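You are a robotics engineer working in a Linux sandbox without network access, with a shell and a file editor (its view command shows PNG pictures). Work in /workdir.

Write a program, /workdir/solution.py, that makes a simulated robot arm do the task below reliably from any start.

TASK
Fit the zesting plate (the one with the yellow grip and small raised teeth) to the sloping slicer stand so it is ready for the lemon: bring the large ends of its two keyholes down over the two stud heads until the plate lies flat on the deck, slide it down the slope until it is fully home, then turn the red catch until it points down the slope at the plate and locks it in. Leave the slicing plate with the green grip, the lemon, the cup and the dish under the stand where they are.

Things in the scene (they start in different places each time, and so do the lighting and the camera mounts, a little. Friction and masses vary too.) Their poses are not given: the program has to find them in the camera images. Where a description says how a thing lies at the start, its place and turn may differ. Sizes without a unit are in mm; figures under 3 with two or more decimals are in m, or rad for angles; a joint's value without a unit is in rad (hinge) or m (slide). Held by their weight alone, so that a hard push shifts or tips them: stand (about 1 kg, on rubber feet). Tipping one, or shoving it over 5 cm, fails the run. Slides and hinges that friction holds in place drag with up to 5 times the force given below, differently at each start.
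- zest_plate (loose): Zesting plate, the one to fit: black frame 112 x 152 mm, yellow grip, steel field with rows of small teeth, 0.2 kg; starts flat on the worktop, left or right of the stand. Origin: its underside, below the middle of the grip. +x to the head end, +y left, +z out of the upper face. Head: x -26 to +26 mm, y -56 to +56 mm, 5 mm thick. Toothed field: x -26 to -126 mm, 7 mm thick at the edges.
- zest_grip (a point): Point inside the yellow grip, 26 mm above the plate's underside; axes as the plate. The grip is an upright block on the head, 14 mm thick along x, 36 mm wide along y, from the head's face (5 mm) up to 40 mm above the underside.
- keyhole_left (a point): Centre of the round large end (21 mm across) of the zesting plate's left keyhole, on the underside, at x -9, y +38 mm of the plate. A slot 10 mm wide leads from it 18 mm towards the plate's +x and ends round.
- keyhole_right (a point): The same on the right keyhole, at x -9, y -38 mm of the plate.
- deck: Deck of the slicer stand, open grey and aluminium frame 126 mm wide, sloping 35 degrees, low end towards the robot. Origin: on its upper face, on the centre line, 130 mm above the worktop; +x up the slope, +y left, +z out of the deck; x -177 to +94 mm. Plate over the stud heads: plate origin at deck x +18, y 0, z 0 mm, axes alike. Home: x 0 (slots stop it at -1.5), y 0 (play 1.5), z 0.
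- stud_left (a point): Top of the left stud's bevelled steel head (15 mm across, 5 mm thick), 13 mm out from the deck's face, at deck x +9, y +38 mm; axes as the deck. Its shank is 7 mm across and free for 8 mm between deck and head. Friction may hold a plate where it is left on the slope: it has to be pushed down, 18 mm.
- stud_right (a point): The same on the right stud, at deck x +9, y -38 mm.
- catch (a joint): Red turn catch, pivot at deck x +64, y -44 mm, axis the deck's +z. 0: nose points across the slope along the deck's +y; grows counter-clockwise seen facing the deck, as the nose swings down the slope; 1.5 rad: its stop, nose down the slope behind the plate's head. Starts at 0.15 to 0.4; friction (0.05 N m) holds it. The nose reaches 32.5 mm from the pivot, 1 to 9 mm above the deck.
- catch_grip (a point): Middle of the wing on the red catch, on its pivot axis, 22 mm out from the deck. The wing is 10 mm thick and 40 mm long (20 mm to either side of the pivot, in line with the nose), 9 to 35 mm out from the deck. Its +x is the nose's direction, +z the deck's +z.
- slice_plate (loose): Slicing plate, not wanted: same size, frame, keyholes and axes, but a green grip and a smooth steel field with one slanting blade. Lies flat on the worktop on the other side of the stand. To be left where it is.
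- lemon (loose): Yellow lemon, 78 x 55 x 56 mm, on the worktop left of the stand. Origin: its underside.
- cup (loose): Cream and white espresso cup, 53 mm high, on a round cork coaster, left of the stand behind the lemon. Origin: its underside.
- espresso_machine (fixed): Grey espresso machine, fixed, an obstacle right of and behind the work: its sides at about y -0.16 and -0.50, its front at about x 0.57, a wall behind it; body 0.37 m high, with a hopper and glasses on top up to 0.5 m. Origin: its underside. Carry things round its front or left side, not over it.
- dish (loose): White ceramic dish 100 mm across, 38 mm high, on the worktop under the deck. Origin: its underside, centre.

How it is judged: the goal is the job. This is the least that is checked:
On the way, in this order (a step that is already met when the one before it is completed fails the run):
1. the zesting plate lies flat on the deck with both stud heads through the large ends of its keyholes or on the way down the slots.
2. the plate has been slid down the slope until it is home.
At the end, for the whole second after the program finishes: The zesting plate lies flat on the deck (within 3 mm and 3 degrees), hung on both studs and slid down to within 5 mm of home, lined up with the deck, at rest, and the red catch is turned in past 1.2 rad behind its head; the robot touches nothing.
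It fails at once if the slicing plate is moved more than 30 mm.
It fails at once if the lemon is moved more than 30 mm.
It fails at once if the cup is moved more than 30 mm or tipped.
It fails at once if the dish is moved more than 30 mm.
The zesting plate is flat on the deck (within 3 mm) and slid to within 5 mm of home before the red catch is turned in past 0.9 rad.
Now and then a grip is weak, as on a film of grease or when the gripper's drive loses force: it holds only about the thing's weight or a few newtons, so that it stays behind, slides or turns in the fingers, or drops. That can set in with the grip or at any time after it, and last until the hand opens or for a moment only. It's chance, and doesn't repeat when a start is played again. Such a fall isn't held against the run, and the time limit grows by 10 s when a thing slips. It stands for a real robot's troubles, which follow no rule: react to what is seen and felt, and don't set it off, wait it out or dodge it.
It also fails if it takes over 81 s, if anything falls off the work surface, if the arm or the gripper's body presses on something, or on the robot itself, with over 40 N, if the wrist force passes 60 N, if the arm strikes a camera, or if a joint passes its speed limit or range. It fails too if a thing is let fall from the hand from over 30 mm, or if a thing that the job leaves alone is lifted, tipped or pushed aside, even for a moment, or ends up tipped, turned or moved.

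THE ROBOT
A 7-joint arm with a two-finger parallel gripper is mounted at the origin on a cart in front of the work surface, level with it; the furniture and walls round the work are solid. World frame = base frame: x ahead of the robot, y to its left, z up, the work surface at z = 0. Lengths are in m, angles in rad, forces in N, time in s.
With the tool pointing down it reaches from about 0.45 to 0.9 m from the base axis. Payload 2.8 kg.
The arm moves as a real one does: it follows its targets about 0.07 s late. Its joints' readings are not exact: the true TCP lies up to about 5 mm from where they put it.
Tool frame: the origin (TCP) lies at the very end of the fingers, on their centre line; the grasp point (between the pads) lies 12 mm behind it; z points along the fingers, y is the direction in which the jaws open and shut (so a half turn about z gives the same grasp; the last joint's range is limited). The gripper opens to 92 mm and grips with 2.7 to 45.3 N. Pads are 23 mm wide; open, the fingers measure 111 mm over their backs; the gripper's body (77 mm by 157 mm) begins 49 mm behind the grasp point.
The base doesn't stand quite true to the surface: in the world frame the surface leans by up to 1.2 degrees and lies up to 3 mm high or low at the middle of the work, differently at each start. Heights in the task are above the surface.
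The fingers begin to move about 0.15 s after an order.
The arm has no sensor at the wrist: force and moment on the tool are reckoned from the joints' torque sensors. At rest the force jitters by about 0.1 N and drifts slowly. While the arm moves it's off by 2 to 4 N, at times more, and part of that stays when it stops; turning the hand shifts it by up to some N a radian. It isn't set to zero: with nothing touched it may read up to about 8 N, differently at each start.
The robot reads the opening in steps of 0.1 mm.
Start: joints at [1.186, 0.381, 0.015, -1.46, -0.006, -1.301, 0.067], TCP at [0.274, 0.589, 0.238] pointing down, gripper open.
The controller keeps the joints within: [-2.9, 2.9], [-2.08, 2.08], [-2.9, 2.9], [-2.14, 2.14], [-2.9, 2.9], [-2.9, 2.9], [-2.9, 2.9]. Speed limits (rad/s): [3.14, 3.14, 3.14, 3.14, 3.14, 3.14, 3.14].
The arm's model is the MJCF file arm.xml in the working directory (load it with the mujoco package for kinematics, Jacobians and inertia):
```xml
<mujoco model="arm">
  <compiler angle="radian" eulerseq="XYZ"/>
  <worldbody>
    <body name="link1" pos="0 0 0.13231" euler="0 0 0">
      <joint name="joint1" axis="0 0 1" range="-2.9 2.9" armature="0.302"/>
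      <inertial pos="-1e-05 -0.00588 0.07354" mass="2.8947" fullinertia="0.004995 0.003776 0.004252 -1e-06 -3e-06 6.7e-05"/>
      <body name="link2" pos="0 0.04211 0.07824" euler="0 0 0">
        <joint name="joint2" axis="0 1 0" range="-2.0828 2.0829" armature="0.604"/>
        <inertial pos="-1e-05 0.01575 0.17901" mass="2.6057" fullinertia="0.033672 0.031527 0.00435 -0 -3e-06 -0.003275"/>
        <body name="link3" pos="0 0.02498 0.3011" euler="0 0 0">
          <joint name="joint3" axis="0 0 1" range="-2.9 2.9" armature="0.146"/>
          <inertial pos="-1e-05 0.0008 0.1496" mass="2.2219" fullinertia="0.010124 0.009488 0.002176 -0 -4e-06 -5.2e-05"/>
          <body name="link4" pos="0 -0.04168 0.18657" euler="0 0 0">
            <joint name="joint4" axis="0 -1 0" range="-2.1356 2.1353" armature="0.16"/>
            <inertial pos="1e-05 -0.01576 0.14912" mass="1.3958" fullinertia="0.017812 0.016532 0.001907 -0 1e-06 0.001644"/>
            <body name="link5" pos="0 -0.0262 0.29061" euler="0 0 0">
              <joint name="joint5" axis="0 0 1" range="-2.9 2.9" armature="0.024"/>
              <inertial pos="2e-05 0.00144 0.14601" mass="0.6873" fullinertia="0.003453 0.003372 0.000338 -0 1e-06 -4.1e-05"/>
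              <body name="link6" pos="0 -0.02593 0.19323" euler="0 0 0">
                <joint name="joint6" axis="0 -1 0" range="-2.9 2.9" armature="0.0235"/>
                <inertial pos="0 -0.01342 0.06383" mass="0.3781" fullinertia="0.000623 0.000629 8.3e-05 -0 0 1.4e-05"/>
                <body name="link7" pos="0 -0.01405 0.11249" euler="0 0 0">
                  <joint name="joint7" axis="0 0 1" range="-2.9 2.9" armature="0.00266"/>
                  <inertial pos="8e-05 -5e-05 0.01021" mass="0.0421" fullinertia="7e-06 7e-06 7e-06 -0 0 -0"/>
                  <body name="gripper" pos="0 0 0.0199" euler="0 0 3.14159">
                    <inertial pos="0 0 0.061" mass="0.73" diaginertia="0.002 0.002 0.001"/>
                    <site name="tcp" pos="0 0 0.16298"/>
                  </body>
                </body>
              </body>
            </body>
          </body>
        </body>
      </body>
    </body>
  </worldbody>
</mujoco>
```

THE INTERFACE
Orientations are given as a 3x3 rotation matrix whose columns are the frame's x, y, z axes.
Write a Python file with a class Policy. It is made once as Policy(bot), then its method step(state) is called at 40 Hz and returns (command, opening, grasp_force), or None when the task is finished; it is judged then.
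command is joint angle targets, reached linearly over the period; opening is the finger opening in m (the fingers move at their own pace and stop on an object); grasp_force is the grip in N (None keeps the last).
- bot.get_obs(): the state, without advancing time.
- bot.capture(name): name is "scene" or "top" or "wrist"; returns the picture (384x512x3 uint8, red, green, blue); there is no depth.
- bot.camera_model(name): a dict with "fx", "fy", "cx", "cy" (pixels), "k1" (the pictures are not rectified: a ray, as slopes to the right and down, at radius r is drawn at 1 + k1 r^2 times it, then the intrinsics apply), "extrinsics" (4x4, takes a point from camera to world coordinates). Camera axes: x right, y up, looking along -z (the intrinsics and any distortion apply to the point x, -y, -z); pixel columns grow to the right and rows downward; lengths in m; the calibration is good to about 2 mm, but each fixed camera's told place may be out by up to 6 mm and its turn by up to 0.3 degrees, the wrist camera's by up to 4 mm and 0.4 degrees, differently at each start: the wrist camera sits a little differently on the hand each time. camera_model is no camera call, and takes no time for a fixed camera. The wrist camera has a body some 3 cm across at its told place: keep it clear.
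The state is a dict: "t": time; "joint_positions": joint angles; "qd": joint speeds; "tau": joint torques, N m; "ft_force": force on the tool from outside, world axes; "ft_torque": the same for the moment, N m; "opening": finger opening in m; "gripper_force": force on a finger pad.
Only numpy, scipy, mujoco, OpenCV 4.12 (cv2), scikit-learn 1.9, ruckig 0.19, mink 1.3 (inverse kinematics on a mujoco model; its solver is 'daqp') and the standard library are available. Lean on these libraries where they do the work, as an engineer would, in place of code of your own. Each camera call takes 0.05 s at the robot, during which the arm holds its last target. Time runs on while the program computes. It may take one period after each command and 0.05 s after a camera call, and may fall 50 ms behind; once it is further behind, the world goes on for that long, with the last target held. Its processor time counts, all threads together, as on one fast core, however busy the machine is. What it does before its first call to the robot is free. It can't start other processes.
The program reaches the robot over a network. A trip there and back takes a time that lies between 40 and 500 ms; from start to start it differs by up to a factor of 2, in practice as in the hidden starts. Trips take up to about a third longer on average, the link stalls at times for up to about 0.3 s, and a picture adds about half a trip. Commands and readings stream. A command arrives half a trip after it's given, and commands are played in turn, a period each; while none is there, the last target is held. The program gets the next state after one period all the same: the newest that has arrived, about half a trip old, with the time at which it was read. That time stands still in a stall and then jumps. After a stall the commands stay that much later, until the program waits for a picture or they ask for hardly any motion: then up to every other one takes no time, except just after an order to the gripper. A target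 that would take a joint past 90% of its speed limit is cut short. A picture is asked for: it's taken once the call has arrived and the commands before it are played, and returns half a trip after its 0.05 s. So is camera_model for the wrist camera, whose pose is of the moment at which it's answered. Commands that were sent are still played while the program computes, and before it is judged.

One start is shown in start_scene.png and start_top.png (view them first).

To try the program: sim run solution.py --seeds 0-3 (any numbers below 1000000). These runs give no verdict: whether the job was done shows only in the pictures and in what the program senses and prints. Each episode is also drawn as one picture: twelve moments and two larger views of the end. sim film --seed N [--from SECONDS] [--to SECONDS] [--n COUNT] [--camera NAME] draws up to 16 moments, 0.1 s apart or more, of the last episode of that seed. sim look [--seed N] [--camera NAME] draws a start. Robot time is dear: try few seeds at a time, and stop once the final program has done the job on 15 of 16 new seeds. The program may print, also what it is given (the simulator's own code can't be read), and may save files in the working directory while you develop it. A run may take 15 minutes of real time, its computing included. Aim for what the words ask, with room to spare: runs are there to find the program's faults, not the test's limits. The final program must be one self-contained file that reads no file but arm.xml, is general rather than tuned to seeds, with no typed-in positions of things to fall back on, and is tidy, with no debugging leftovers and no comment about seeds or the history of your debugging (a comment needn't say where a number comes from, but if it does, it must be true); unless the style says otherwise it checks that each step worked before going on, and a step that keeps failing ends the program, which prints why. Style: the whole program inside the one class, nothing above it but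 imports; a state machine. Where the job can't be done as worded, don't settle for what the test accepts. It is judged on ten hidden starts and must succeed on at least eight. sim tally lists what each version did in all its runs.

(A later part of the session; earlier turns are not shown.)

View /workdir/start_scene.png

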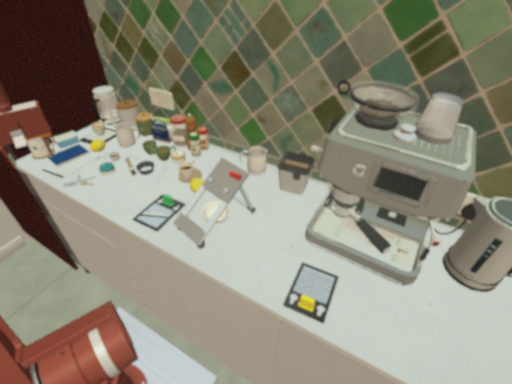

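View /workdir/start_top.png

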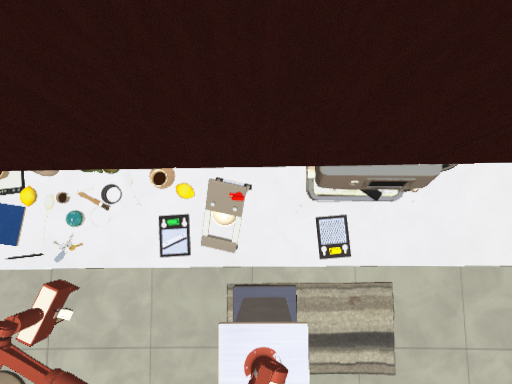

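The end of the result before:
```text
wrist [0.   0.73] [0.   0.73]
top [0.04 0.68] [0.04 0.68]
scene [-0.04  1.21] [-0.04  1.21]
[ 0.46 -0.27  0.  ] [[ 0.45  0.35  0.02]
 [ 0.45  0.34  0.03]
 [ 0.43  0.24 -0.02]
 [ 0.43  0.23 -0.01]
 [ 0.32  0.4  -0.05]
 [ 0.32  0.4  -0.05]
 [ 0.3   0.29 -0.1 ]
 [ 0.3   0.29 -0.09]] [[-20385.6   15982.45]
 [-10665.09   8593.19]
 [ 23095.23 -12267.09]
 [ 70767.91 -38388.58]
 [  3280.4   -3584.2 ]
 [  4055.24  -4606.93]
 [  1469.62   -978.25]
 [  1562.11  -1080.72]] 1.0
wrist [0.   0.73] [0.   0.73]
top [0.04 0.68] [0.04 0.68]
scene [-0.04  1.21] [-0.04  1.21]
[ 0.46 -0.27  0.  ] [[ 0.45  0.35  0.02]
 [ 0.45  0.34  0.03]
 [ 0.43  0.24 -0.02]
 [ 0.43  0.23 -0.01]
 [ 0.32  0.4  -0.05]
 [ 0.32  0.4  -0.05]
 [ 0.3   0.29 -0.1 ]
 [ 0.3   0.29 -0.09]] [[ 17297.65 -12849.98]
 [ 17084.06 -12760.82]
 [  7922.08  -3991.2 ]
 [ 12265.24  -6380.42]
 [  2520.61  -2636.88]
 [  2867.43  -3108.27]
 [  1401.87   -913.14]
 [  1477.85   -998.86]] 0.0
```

```bash
cd /workdir && md5sum solution.py && sim run solution.py --seeds 307 && sim run solution.py --seeds 310-315
```

```text
6740ee43fcd7496979215f702a38969a  solution.py
seed 307: ran (42.33 s, 0.64 s of it while the program computed)
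  peaks (forces smoothed over 0.04 s; joint_speed as a share of its limit): {'wrist_N': 8.37, 'joint_speed': 0.49}
  printed:
    Locked: plate at x -0.9, y 0.4, z -0.9 mm on the deck, catch at 1.50 rad.
seed 307 drawn, picture: /workdir/pics/film_55_307.png
1 run
seed 310: ran (39.36 s, 0.79 s of it while the program computed)
  peaks (forces smoothed over 0.04 s; joint_speed as a share of its limit): {'wrist_N': 4.03, 'joint_speed': 0.53}
  printed:
    Locked: plate at x -1.1, y -0.1, z -0.7 mm on the deck, catch at 1.50 rad.
seed 311: ran (38.12 s, 0.78 s of it while the program computed)
  peaks (forces smoothed over 0.04 s; joint_speed as a share of its limit): {'wrist_N': 8.44, 'joint_speed': 0.48}
  printed:
    Locked: plate at x -1.1, y -0.1, z -0.8 mm on the deck, catch at 1.50 rad.
seed 312: ran (41.61 s, 0.73 s of it while the program computed)
  peaks (forces smoothed over 0.04 s; joint_speed as a share of its limit): {'wrist_N': 3.75, 'joint_speed': 0.52}
  printed:
    Locked: plate at x -1.2, y -0.1, z -0.5 mm on the deck, catch at 1.50 rad.
seed 313: ran (42.68 s, 0.72 s of it while the program computed)
  peaks (forces smoothed over 0.04 s; joint_speed as a share of its limit): {'wrist_N': 8.87, 'joint_speed': 0.63}
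  printed:
    Locked: plate at x -1.4, y -0.1, z -0.7 mm on the deck, catch at 1.50 rad.
seed 314: ran (41.38 s, 0.77 s of it while the program computed)
  peaks (forces smoothed over 0.04 s; joint_speed as a share of its limit): {'wrist_N': 5.08, 'joint_speed': 0.58}
  printed:
    Locked: plate at x -1.1, y 0.1, z -0.4 mm on the deck, catch at 1.50 rad.
seed 315: ran (39.88 s, 0.72 s of it while the program computed)
  peaks (forces smoothed over 0.04 s; joint_speed as a share of its limit): {'wrist_N': 6.42, 'joint_speed': 0.5}
  printed:
    Locked: plate at x -1.1, y -0.3, z -0.7 mm on the deck, catch at 1.50 rad.
seed 310 drawn, picture: /workdir/pics/film_61_310.png
seed 311 drawn, picture: /workdir/pics/film_61_311.png
seed 312 drawn, picture: /workdir/pics/film_61_312.png
seed 313 drawn, picture: /workdir/pics/film_61_313.png
seed 314 drawn, picture: /workdir/pics/film_61_314.png
seed 315 drawn, picture: /workdir/pics/film_61_315.png
6 run
```

```bash
cd /workdir && sim run solution.py --seeds 316-320
```

```text
seed 316: ran (39.67 s, 0.84 s of it while the program computed)
  peaks (forces smoothed over 0.04 s; joint_speed as a share of its limit): {'wrist_N': 4.43, 'joint_speed': 0.53}
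  printed:
    Locked: plate at x -1.1, y -0.3, z -0.6 mm on the deck, catch at 1.50 rad.
seed 317: ran (44.28 s, 0.79 s of it while the program computed)
  peaks (forces smoothed over 0.04 s; joint_speed as a share of its limit): {'wrist_N': 8.66, 'joint_speed': 0.46}
  printed:
    Locked: plate at x -1.3, y -0.2, z -0.7 mm on the deck, catch at 1.50 rad.
seed 318: ran (40.63 s, 0.79 s of it while the program computed)
  peaks (forces smoothed over 0.04 s; joint_speed as a share of its limit): {'wrist_N': 8.17, 'joint_speed': 0.49}
  printed:
    Locked: plate at x -1.3, y -0.4, z -0.7 mm on the deck, catch at 1.50 rad.
seed 319: ran (41.25 s, 0.76 s of it while the program computed)
  peaks (forces smoothed over 0.04 s; joint_speed as a share of its limit): {'wrist_N': 9.89, 'joint_speed': 0.47}
  printed:
    Locked: plate at x -1.3, y 0.3, z -0.7 mm on the deck, catch at 1.50 rad.
seed 320: ran (41.0 s, 0.82 s of it while the program computed)
  peaks (forces smoothed over 0.04 s; joint_speed as a share of its limit): {'wrist_N': 9.09, 'joint_speed': 0.64}
  printed:
    Locked: plate at x -0.9, y 0.5, z -0.5 mm on the deck, catch at 1.50 rad.
seed 316 drawn, picture: /workdir/pics/film_66_316.png
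seed 317 drawn, picture: /workdir/pics/film_66_317.png
seed 318 drawn, picture: /workdir/pics/film_66_318.png
seed 319 drawn, picture: /workdir/pics/film_66_319.png
seed 320 drawn, picture: /workdir/pics/film_66_320.png
5 run
```

```bash
cd /workdir && sim run solution.py --seeds 321-325
```

```text
seed 321: ran (40.57 s, 0.71 s of it while the program computed)
  peaks (forces smoothed over 0.04 s; joint_speed as a share of its limit): {'wrist_N': 8.34, 'joint_speed': 0.59}
  printed:
    Locked: plate at x -1.1, y -0.3, z -0.4 mm on the deck, catch at 1.50 rad.
seed 322: ran (50.68 s, 1.07 s of it while the program computed)
  peaks (forces smoothed over 0.04 s; joint_speed as a share of its limit): {'wrist_N': 12.18, 'joint_speed': 0.54}
  printed:
    Locked: plate at x -1.4, y 0.7, z -1.6 mm on the deck, catch at 1.48 rad.
seed 323: ran (44.0 s, 0.69 s of it while the program computed)
  peaks (forces smoothed over 0.04 s; joint_speed as a share of its limit): {'wrist_N': 8.46, 'joint_speed': 0.46}
  printed:
    Locked: plate at x -1.3, y -0.0, z -0.7 mm on the deck, catch at 1.50 rad.
seed 324: ran (40.34 s, 0.81 s of it while the program computed)
  peaks (forces smoothed over 0.04 s; joint_speed as a share of its limit): {'wrist_N': 8.16, 'joint_speed': 0.48}
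  printed:
    Locked: plate at x -1.2, y 0.4, z -0.9 mm on the deck, catch at 1.51 rad.
seed 325: ran (62.26 s, 0.88 s of it while the program computed)
  peaks (forces smoothed over 0.04 s; joint_speed as a share of its limit): {'wrist_N': 8.08, 'joint_speed': 0.44}
  printed:
    19.1 s, lift: the plate didn't come up firmly held; next: inspect_plate
    28.4 s, lift: the plate didn't come up firmly held; next: inspect_plate
    Locked: plate at x -1.4, y 0.0, z -0.5 mm on the deck, catch at 1.51 rad.
seed 321 drawn, picture: /workdir/pics/film_71_321.png
seed 322 drawn, picture: /workdir/pics/film_71_322.png
seed 323 drawn, picture: /workdir/pics/film_71_323.png
seed 324 drawn, picture: /workdir/pics/film_71_324.png
seed 325 drawn, picture: /workdir/pics/film_71_325.png
5 run
```

```bash
cd /workdir && python - <<'E'
import cv2,glob,numpy as np
W=[];S=[]
for s in range(310,326):
    im=cv2.imread(glob.glob(f'pics/film_*_{s}.png')[0])
    w=cv2.resize(im[675:,:600],(400,300),interpolation=cv2.INTER_AREA);cv2.putText(w,str(s),(330,20),0,.7,(0,255,255),2);W.append(w)
    a,b=im[:225,:300],im[450:675,900:]
    d=cv2.resize(cv2.addWeighted(b,.5,a,.5,0),None,fx=1.6,fy=1.6,interpolation=cv2.INTER_CUBIC)
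    m=cv2.resize((cv2.absdiff(a,b).max(2)>35).astype(np.uint8),d.shape[1::-1],interpolation=cv2.INTER_NEAREST);d[m>0]=(255,0,255)
    cv2.putText(d,str(s),(410,20),0,.7,(0,255,255),2);S.append(d)
for n,L in(('m',W),('m2',S)):cv2.imwrite(f'dev/{n}.png',np.vstack([np.hstack(L[i:i+4]) for i in range(0,16,4)]))
E
sim film --seed 325 --from 15 --to 37 --n 16 --camera wrist; sim tally | tail -30; md5sum solution.py; awk 'length>120' solution.py; grep -n -i "seed\|debug\|pickle\|open(" solution.py; python -m pyflakes solution.py
```

View /workdir/dev/m.png

View /workdir/dev/m2.png

```text
picture: /workdir/pics/part_4_325.png
versions 1-13: 22 runs
version 14, dev/t.py: 1 runs, on seeds 12; peak wrist force 28 N, highest fall 1 mm, largest shift of a thing to be left alone 0 mm
version 15, dev/t.py: 1 runs, on seeds 12; peak wrist force 28 N, highest fall 1 mm, largest shift of a thing to be left alone 0 mm
version 16, solution.py: 8 runs, on seeds 100-107; peak wrist force 6 N, highest fall 0 mm, largest shift of a thing to be left alone 0 mm
version 17, dev/t.py: 1 runs, on seeds 102; peak wrist force 2 N, highest fall 0 mm, largest shift of a thing to be left alone 0 mm
version 18, dev/t.py: 4 runs, on seeds 102,220,240,242; peak wrist force 33 N, highest fall 0 mm, largest shift of a thing to be left alone 0 mm
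version 19, dev/t.py: 1 runs, on seeds 220; peak wrist force 34 N, highest fall 0 mm, largest shift of a thing to be left alone 0 mm
version 20, dev/t.py: 1 runs, on seeds 220; peak wrist force 33 N, highest fall 0 mm, largest shift of a thing to be left alone 0 mm
version 21, dev/t.py: 3 runs, on seeds 220,224,236; peak wrist force 13 N, highest fall 0 mm, largest shift of a thing to be left alone 0 mm
version 22, dev/t.py: 1 runs, on seeds 236; peak wrist force 14 N, highest fall 0 mm, largest shift of a thing to be left alone 0 mm
version 23, solution.py: 10 runs, on seeds 300-309; peak wrist force 15 N, highest fall 0 mm, largest shift of a thing to be left alone 0 mm
version 24, dev/t.py: 1 runs, on seeds 307; peak wrist force 5 N, highest fall 0 mm, largest shift of a thing to be left alone 0 mm
version 25, solution.py as it stands: 17 runs, on seeds 307,310-325; peak wrist force 12 N, highest fall 0 mm, largest shift of a thing to be left alone 0 mm
6740ee43fcd7496979215f702a38969a  solution.py
```

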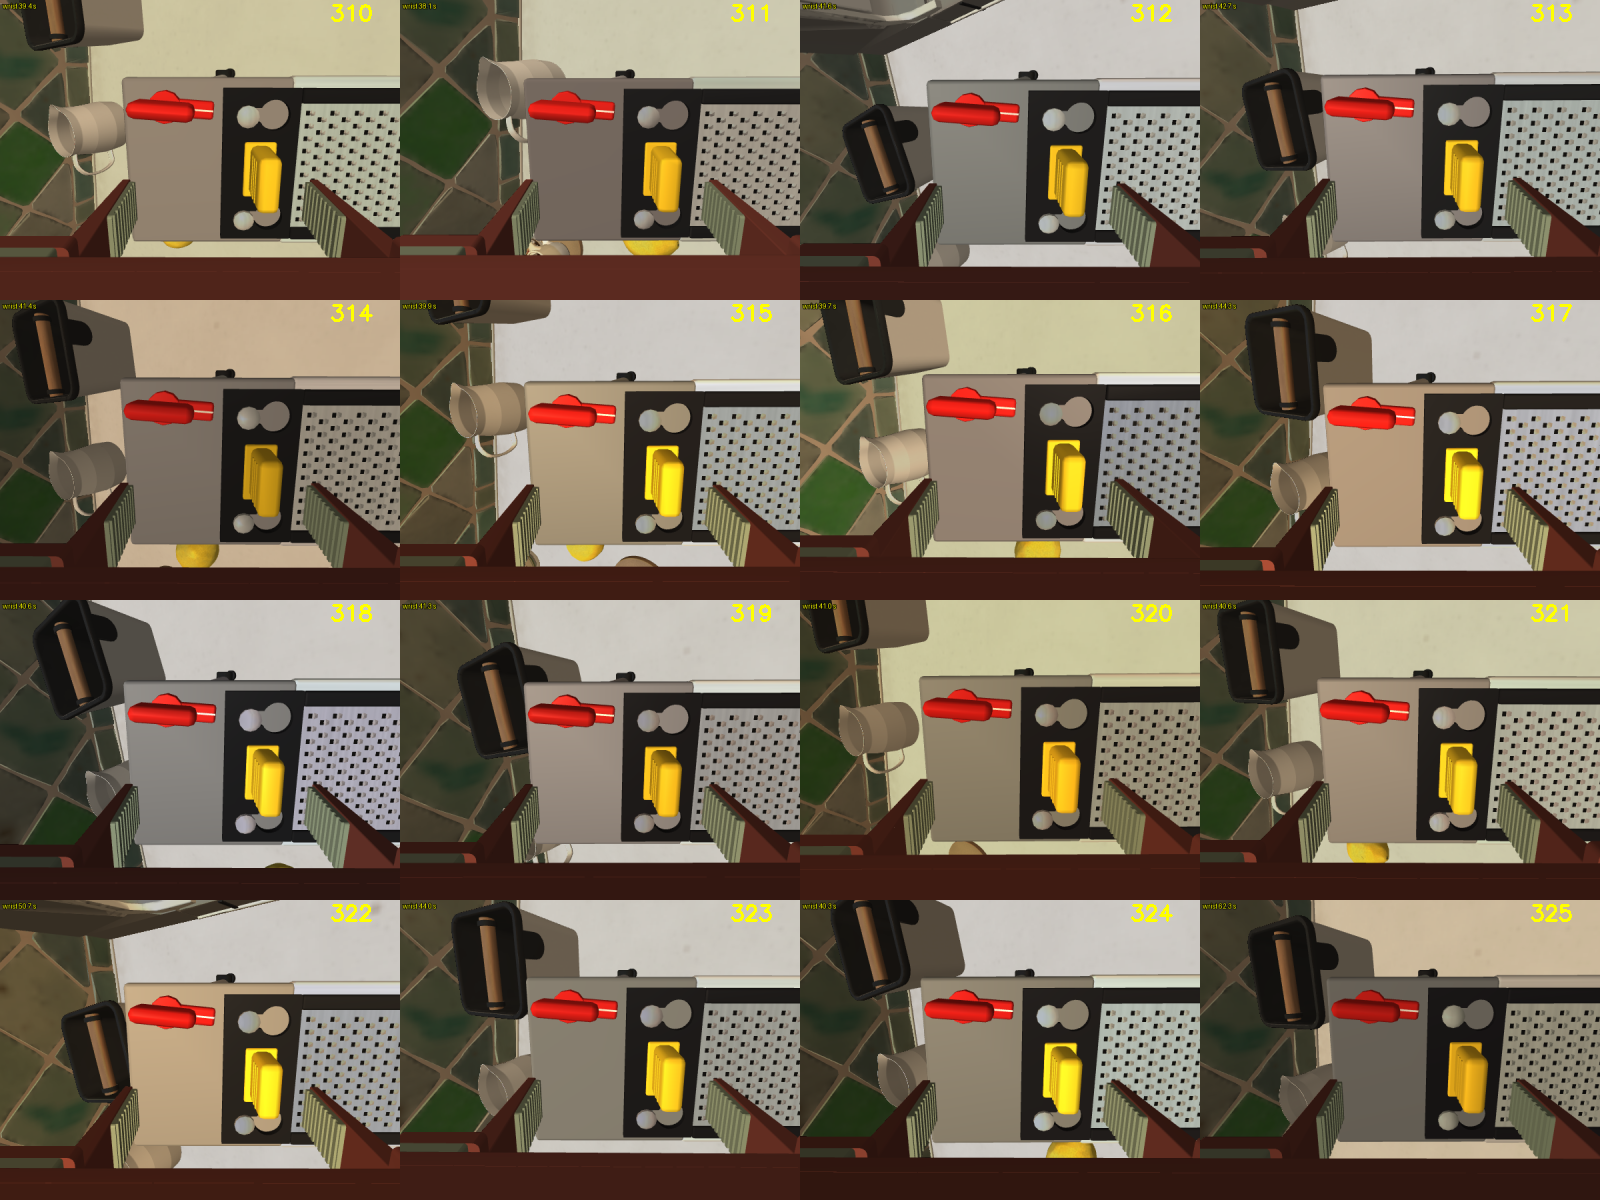

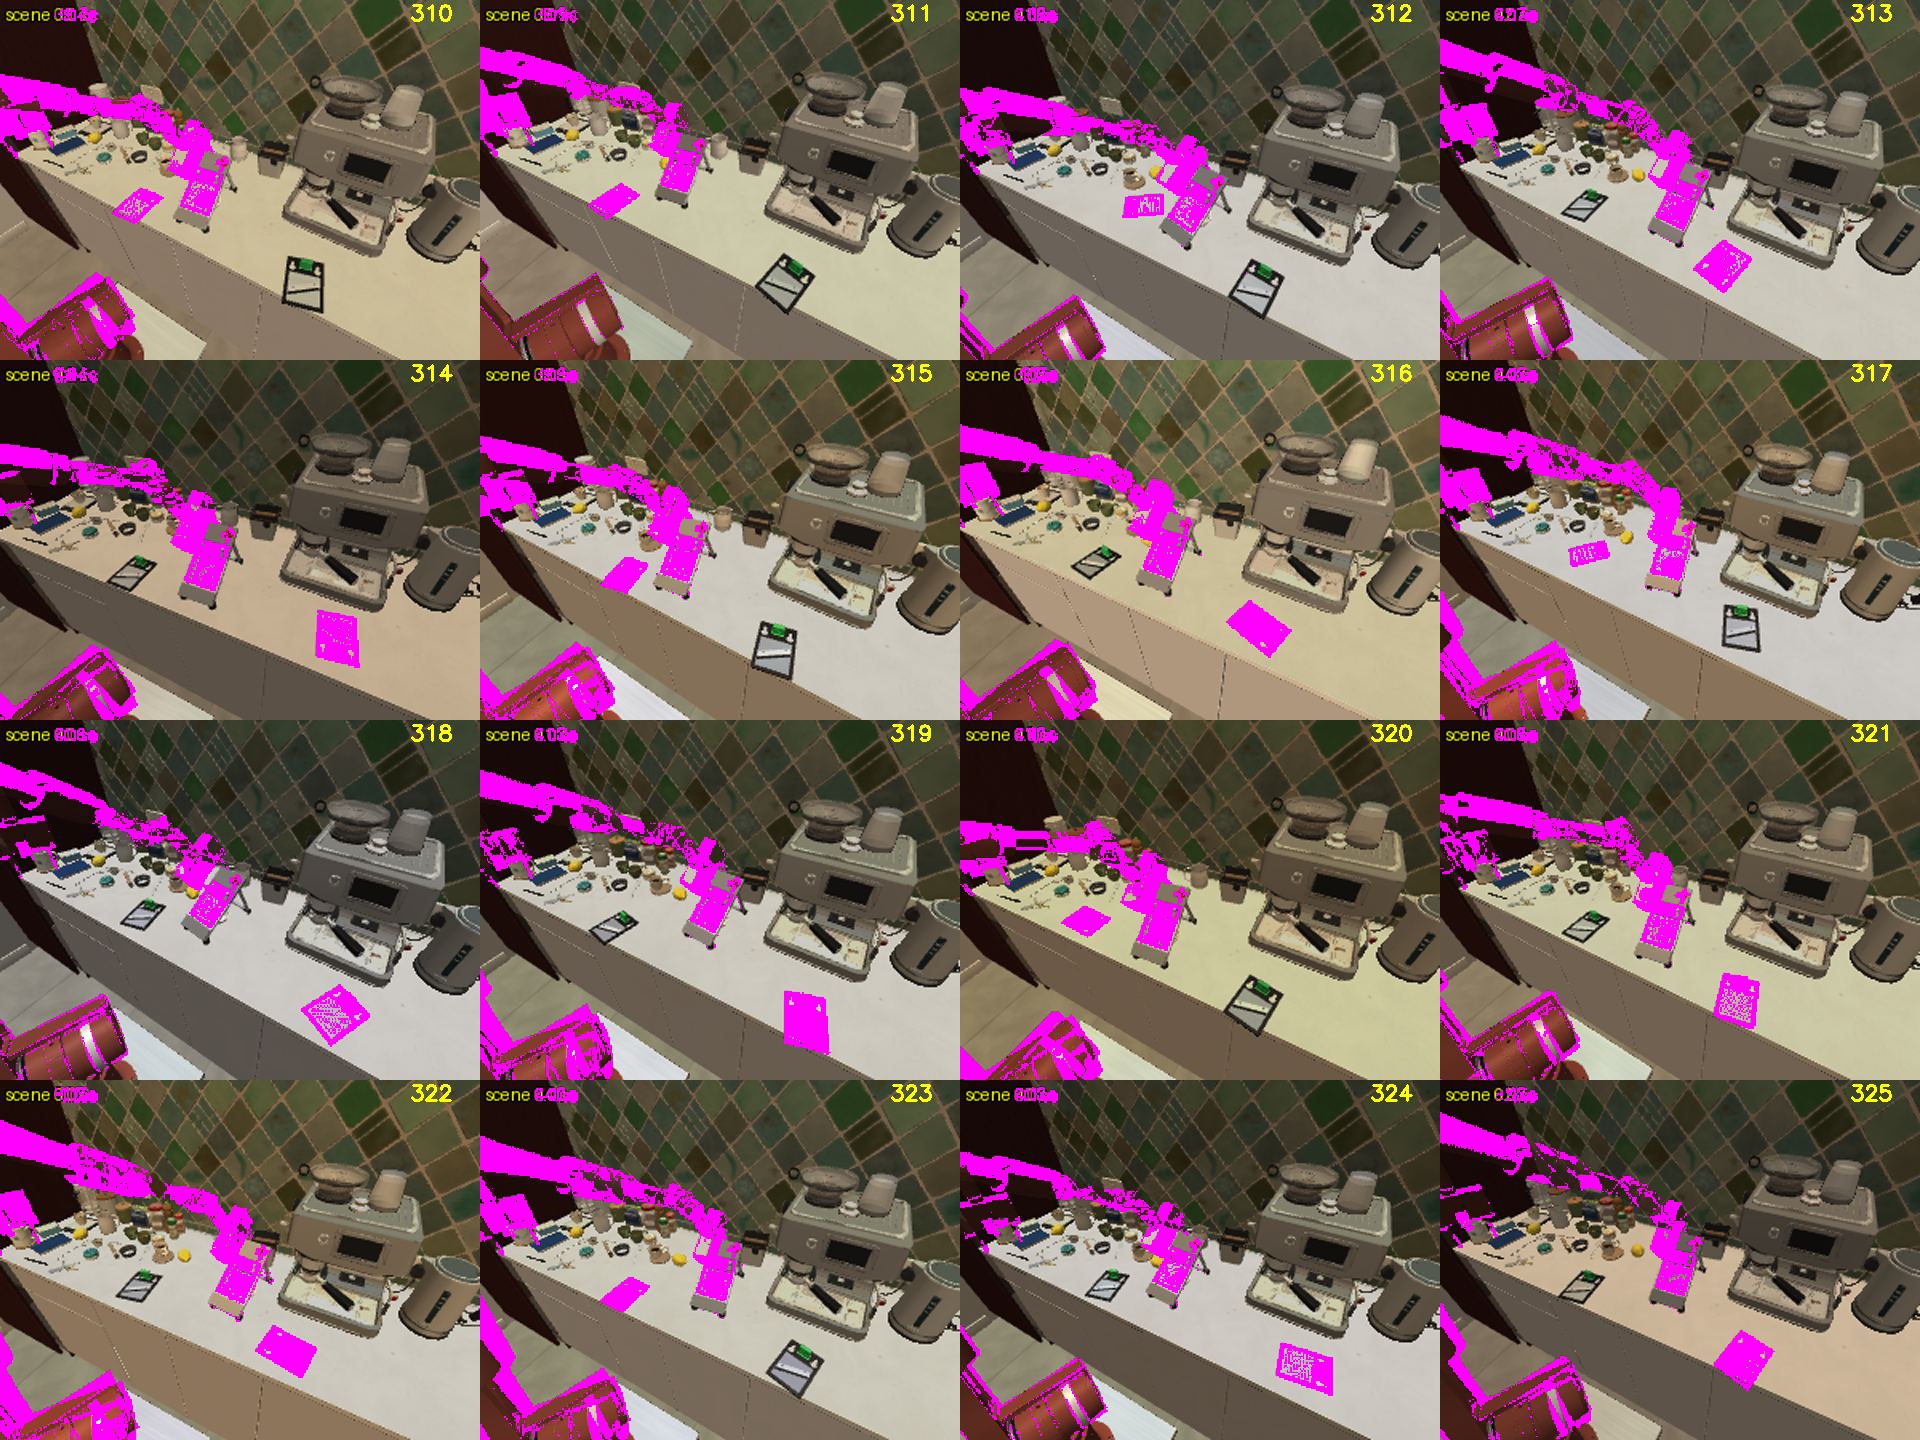

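View /workdir/pics/part_4_325.png

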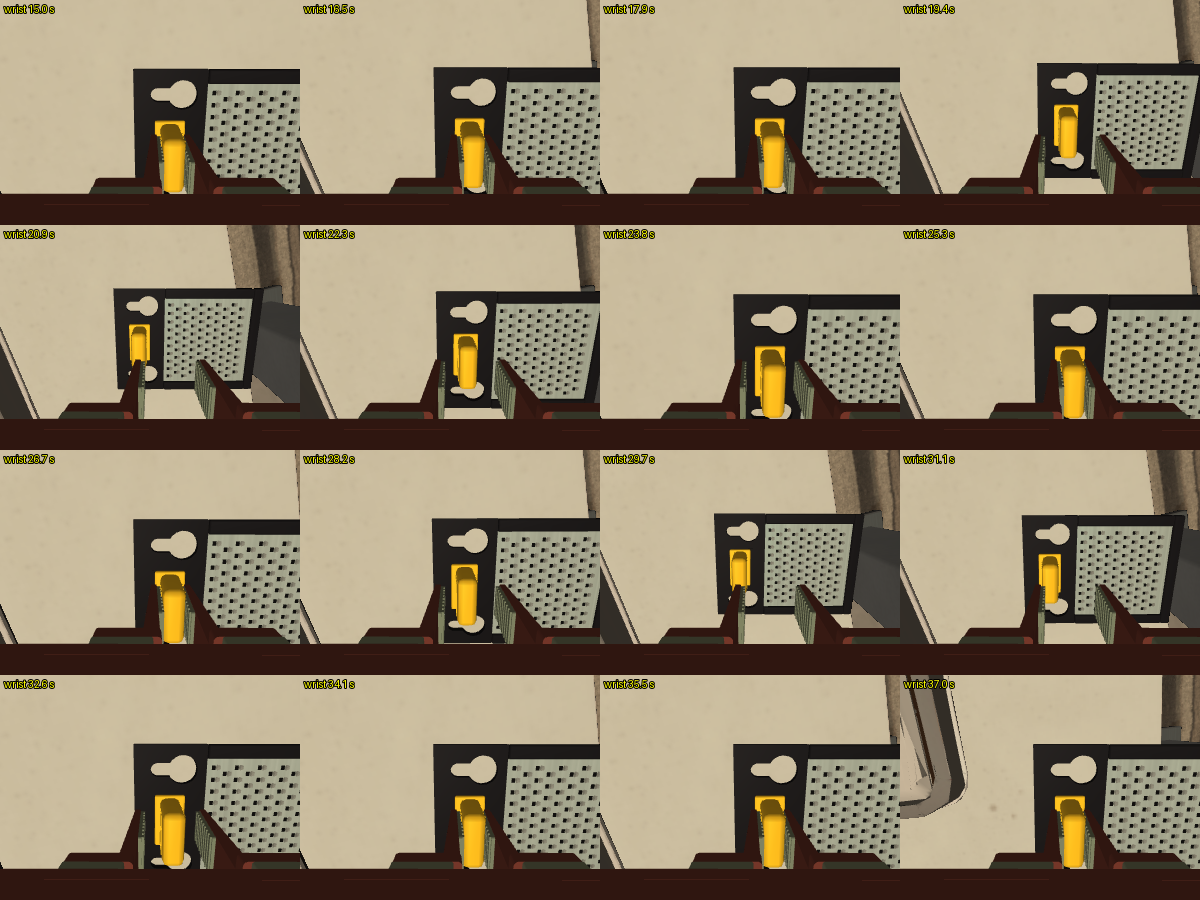

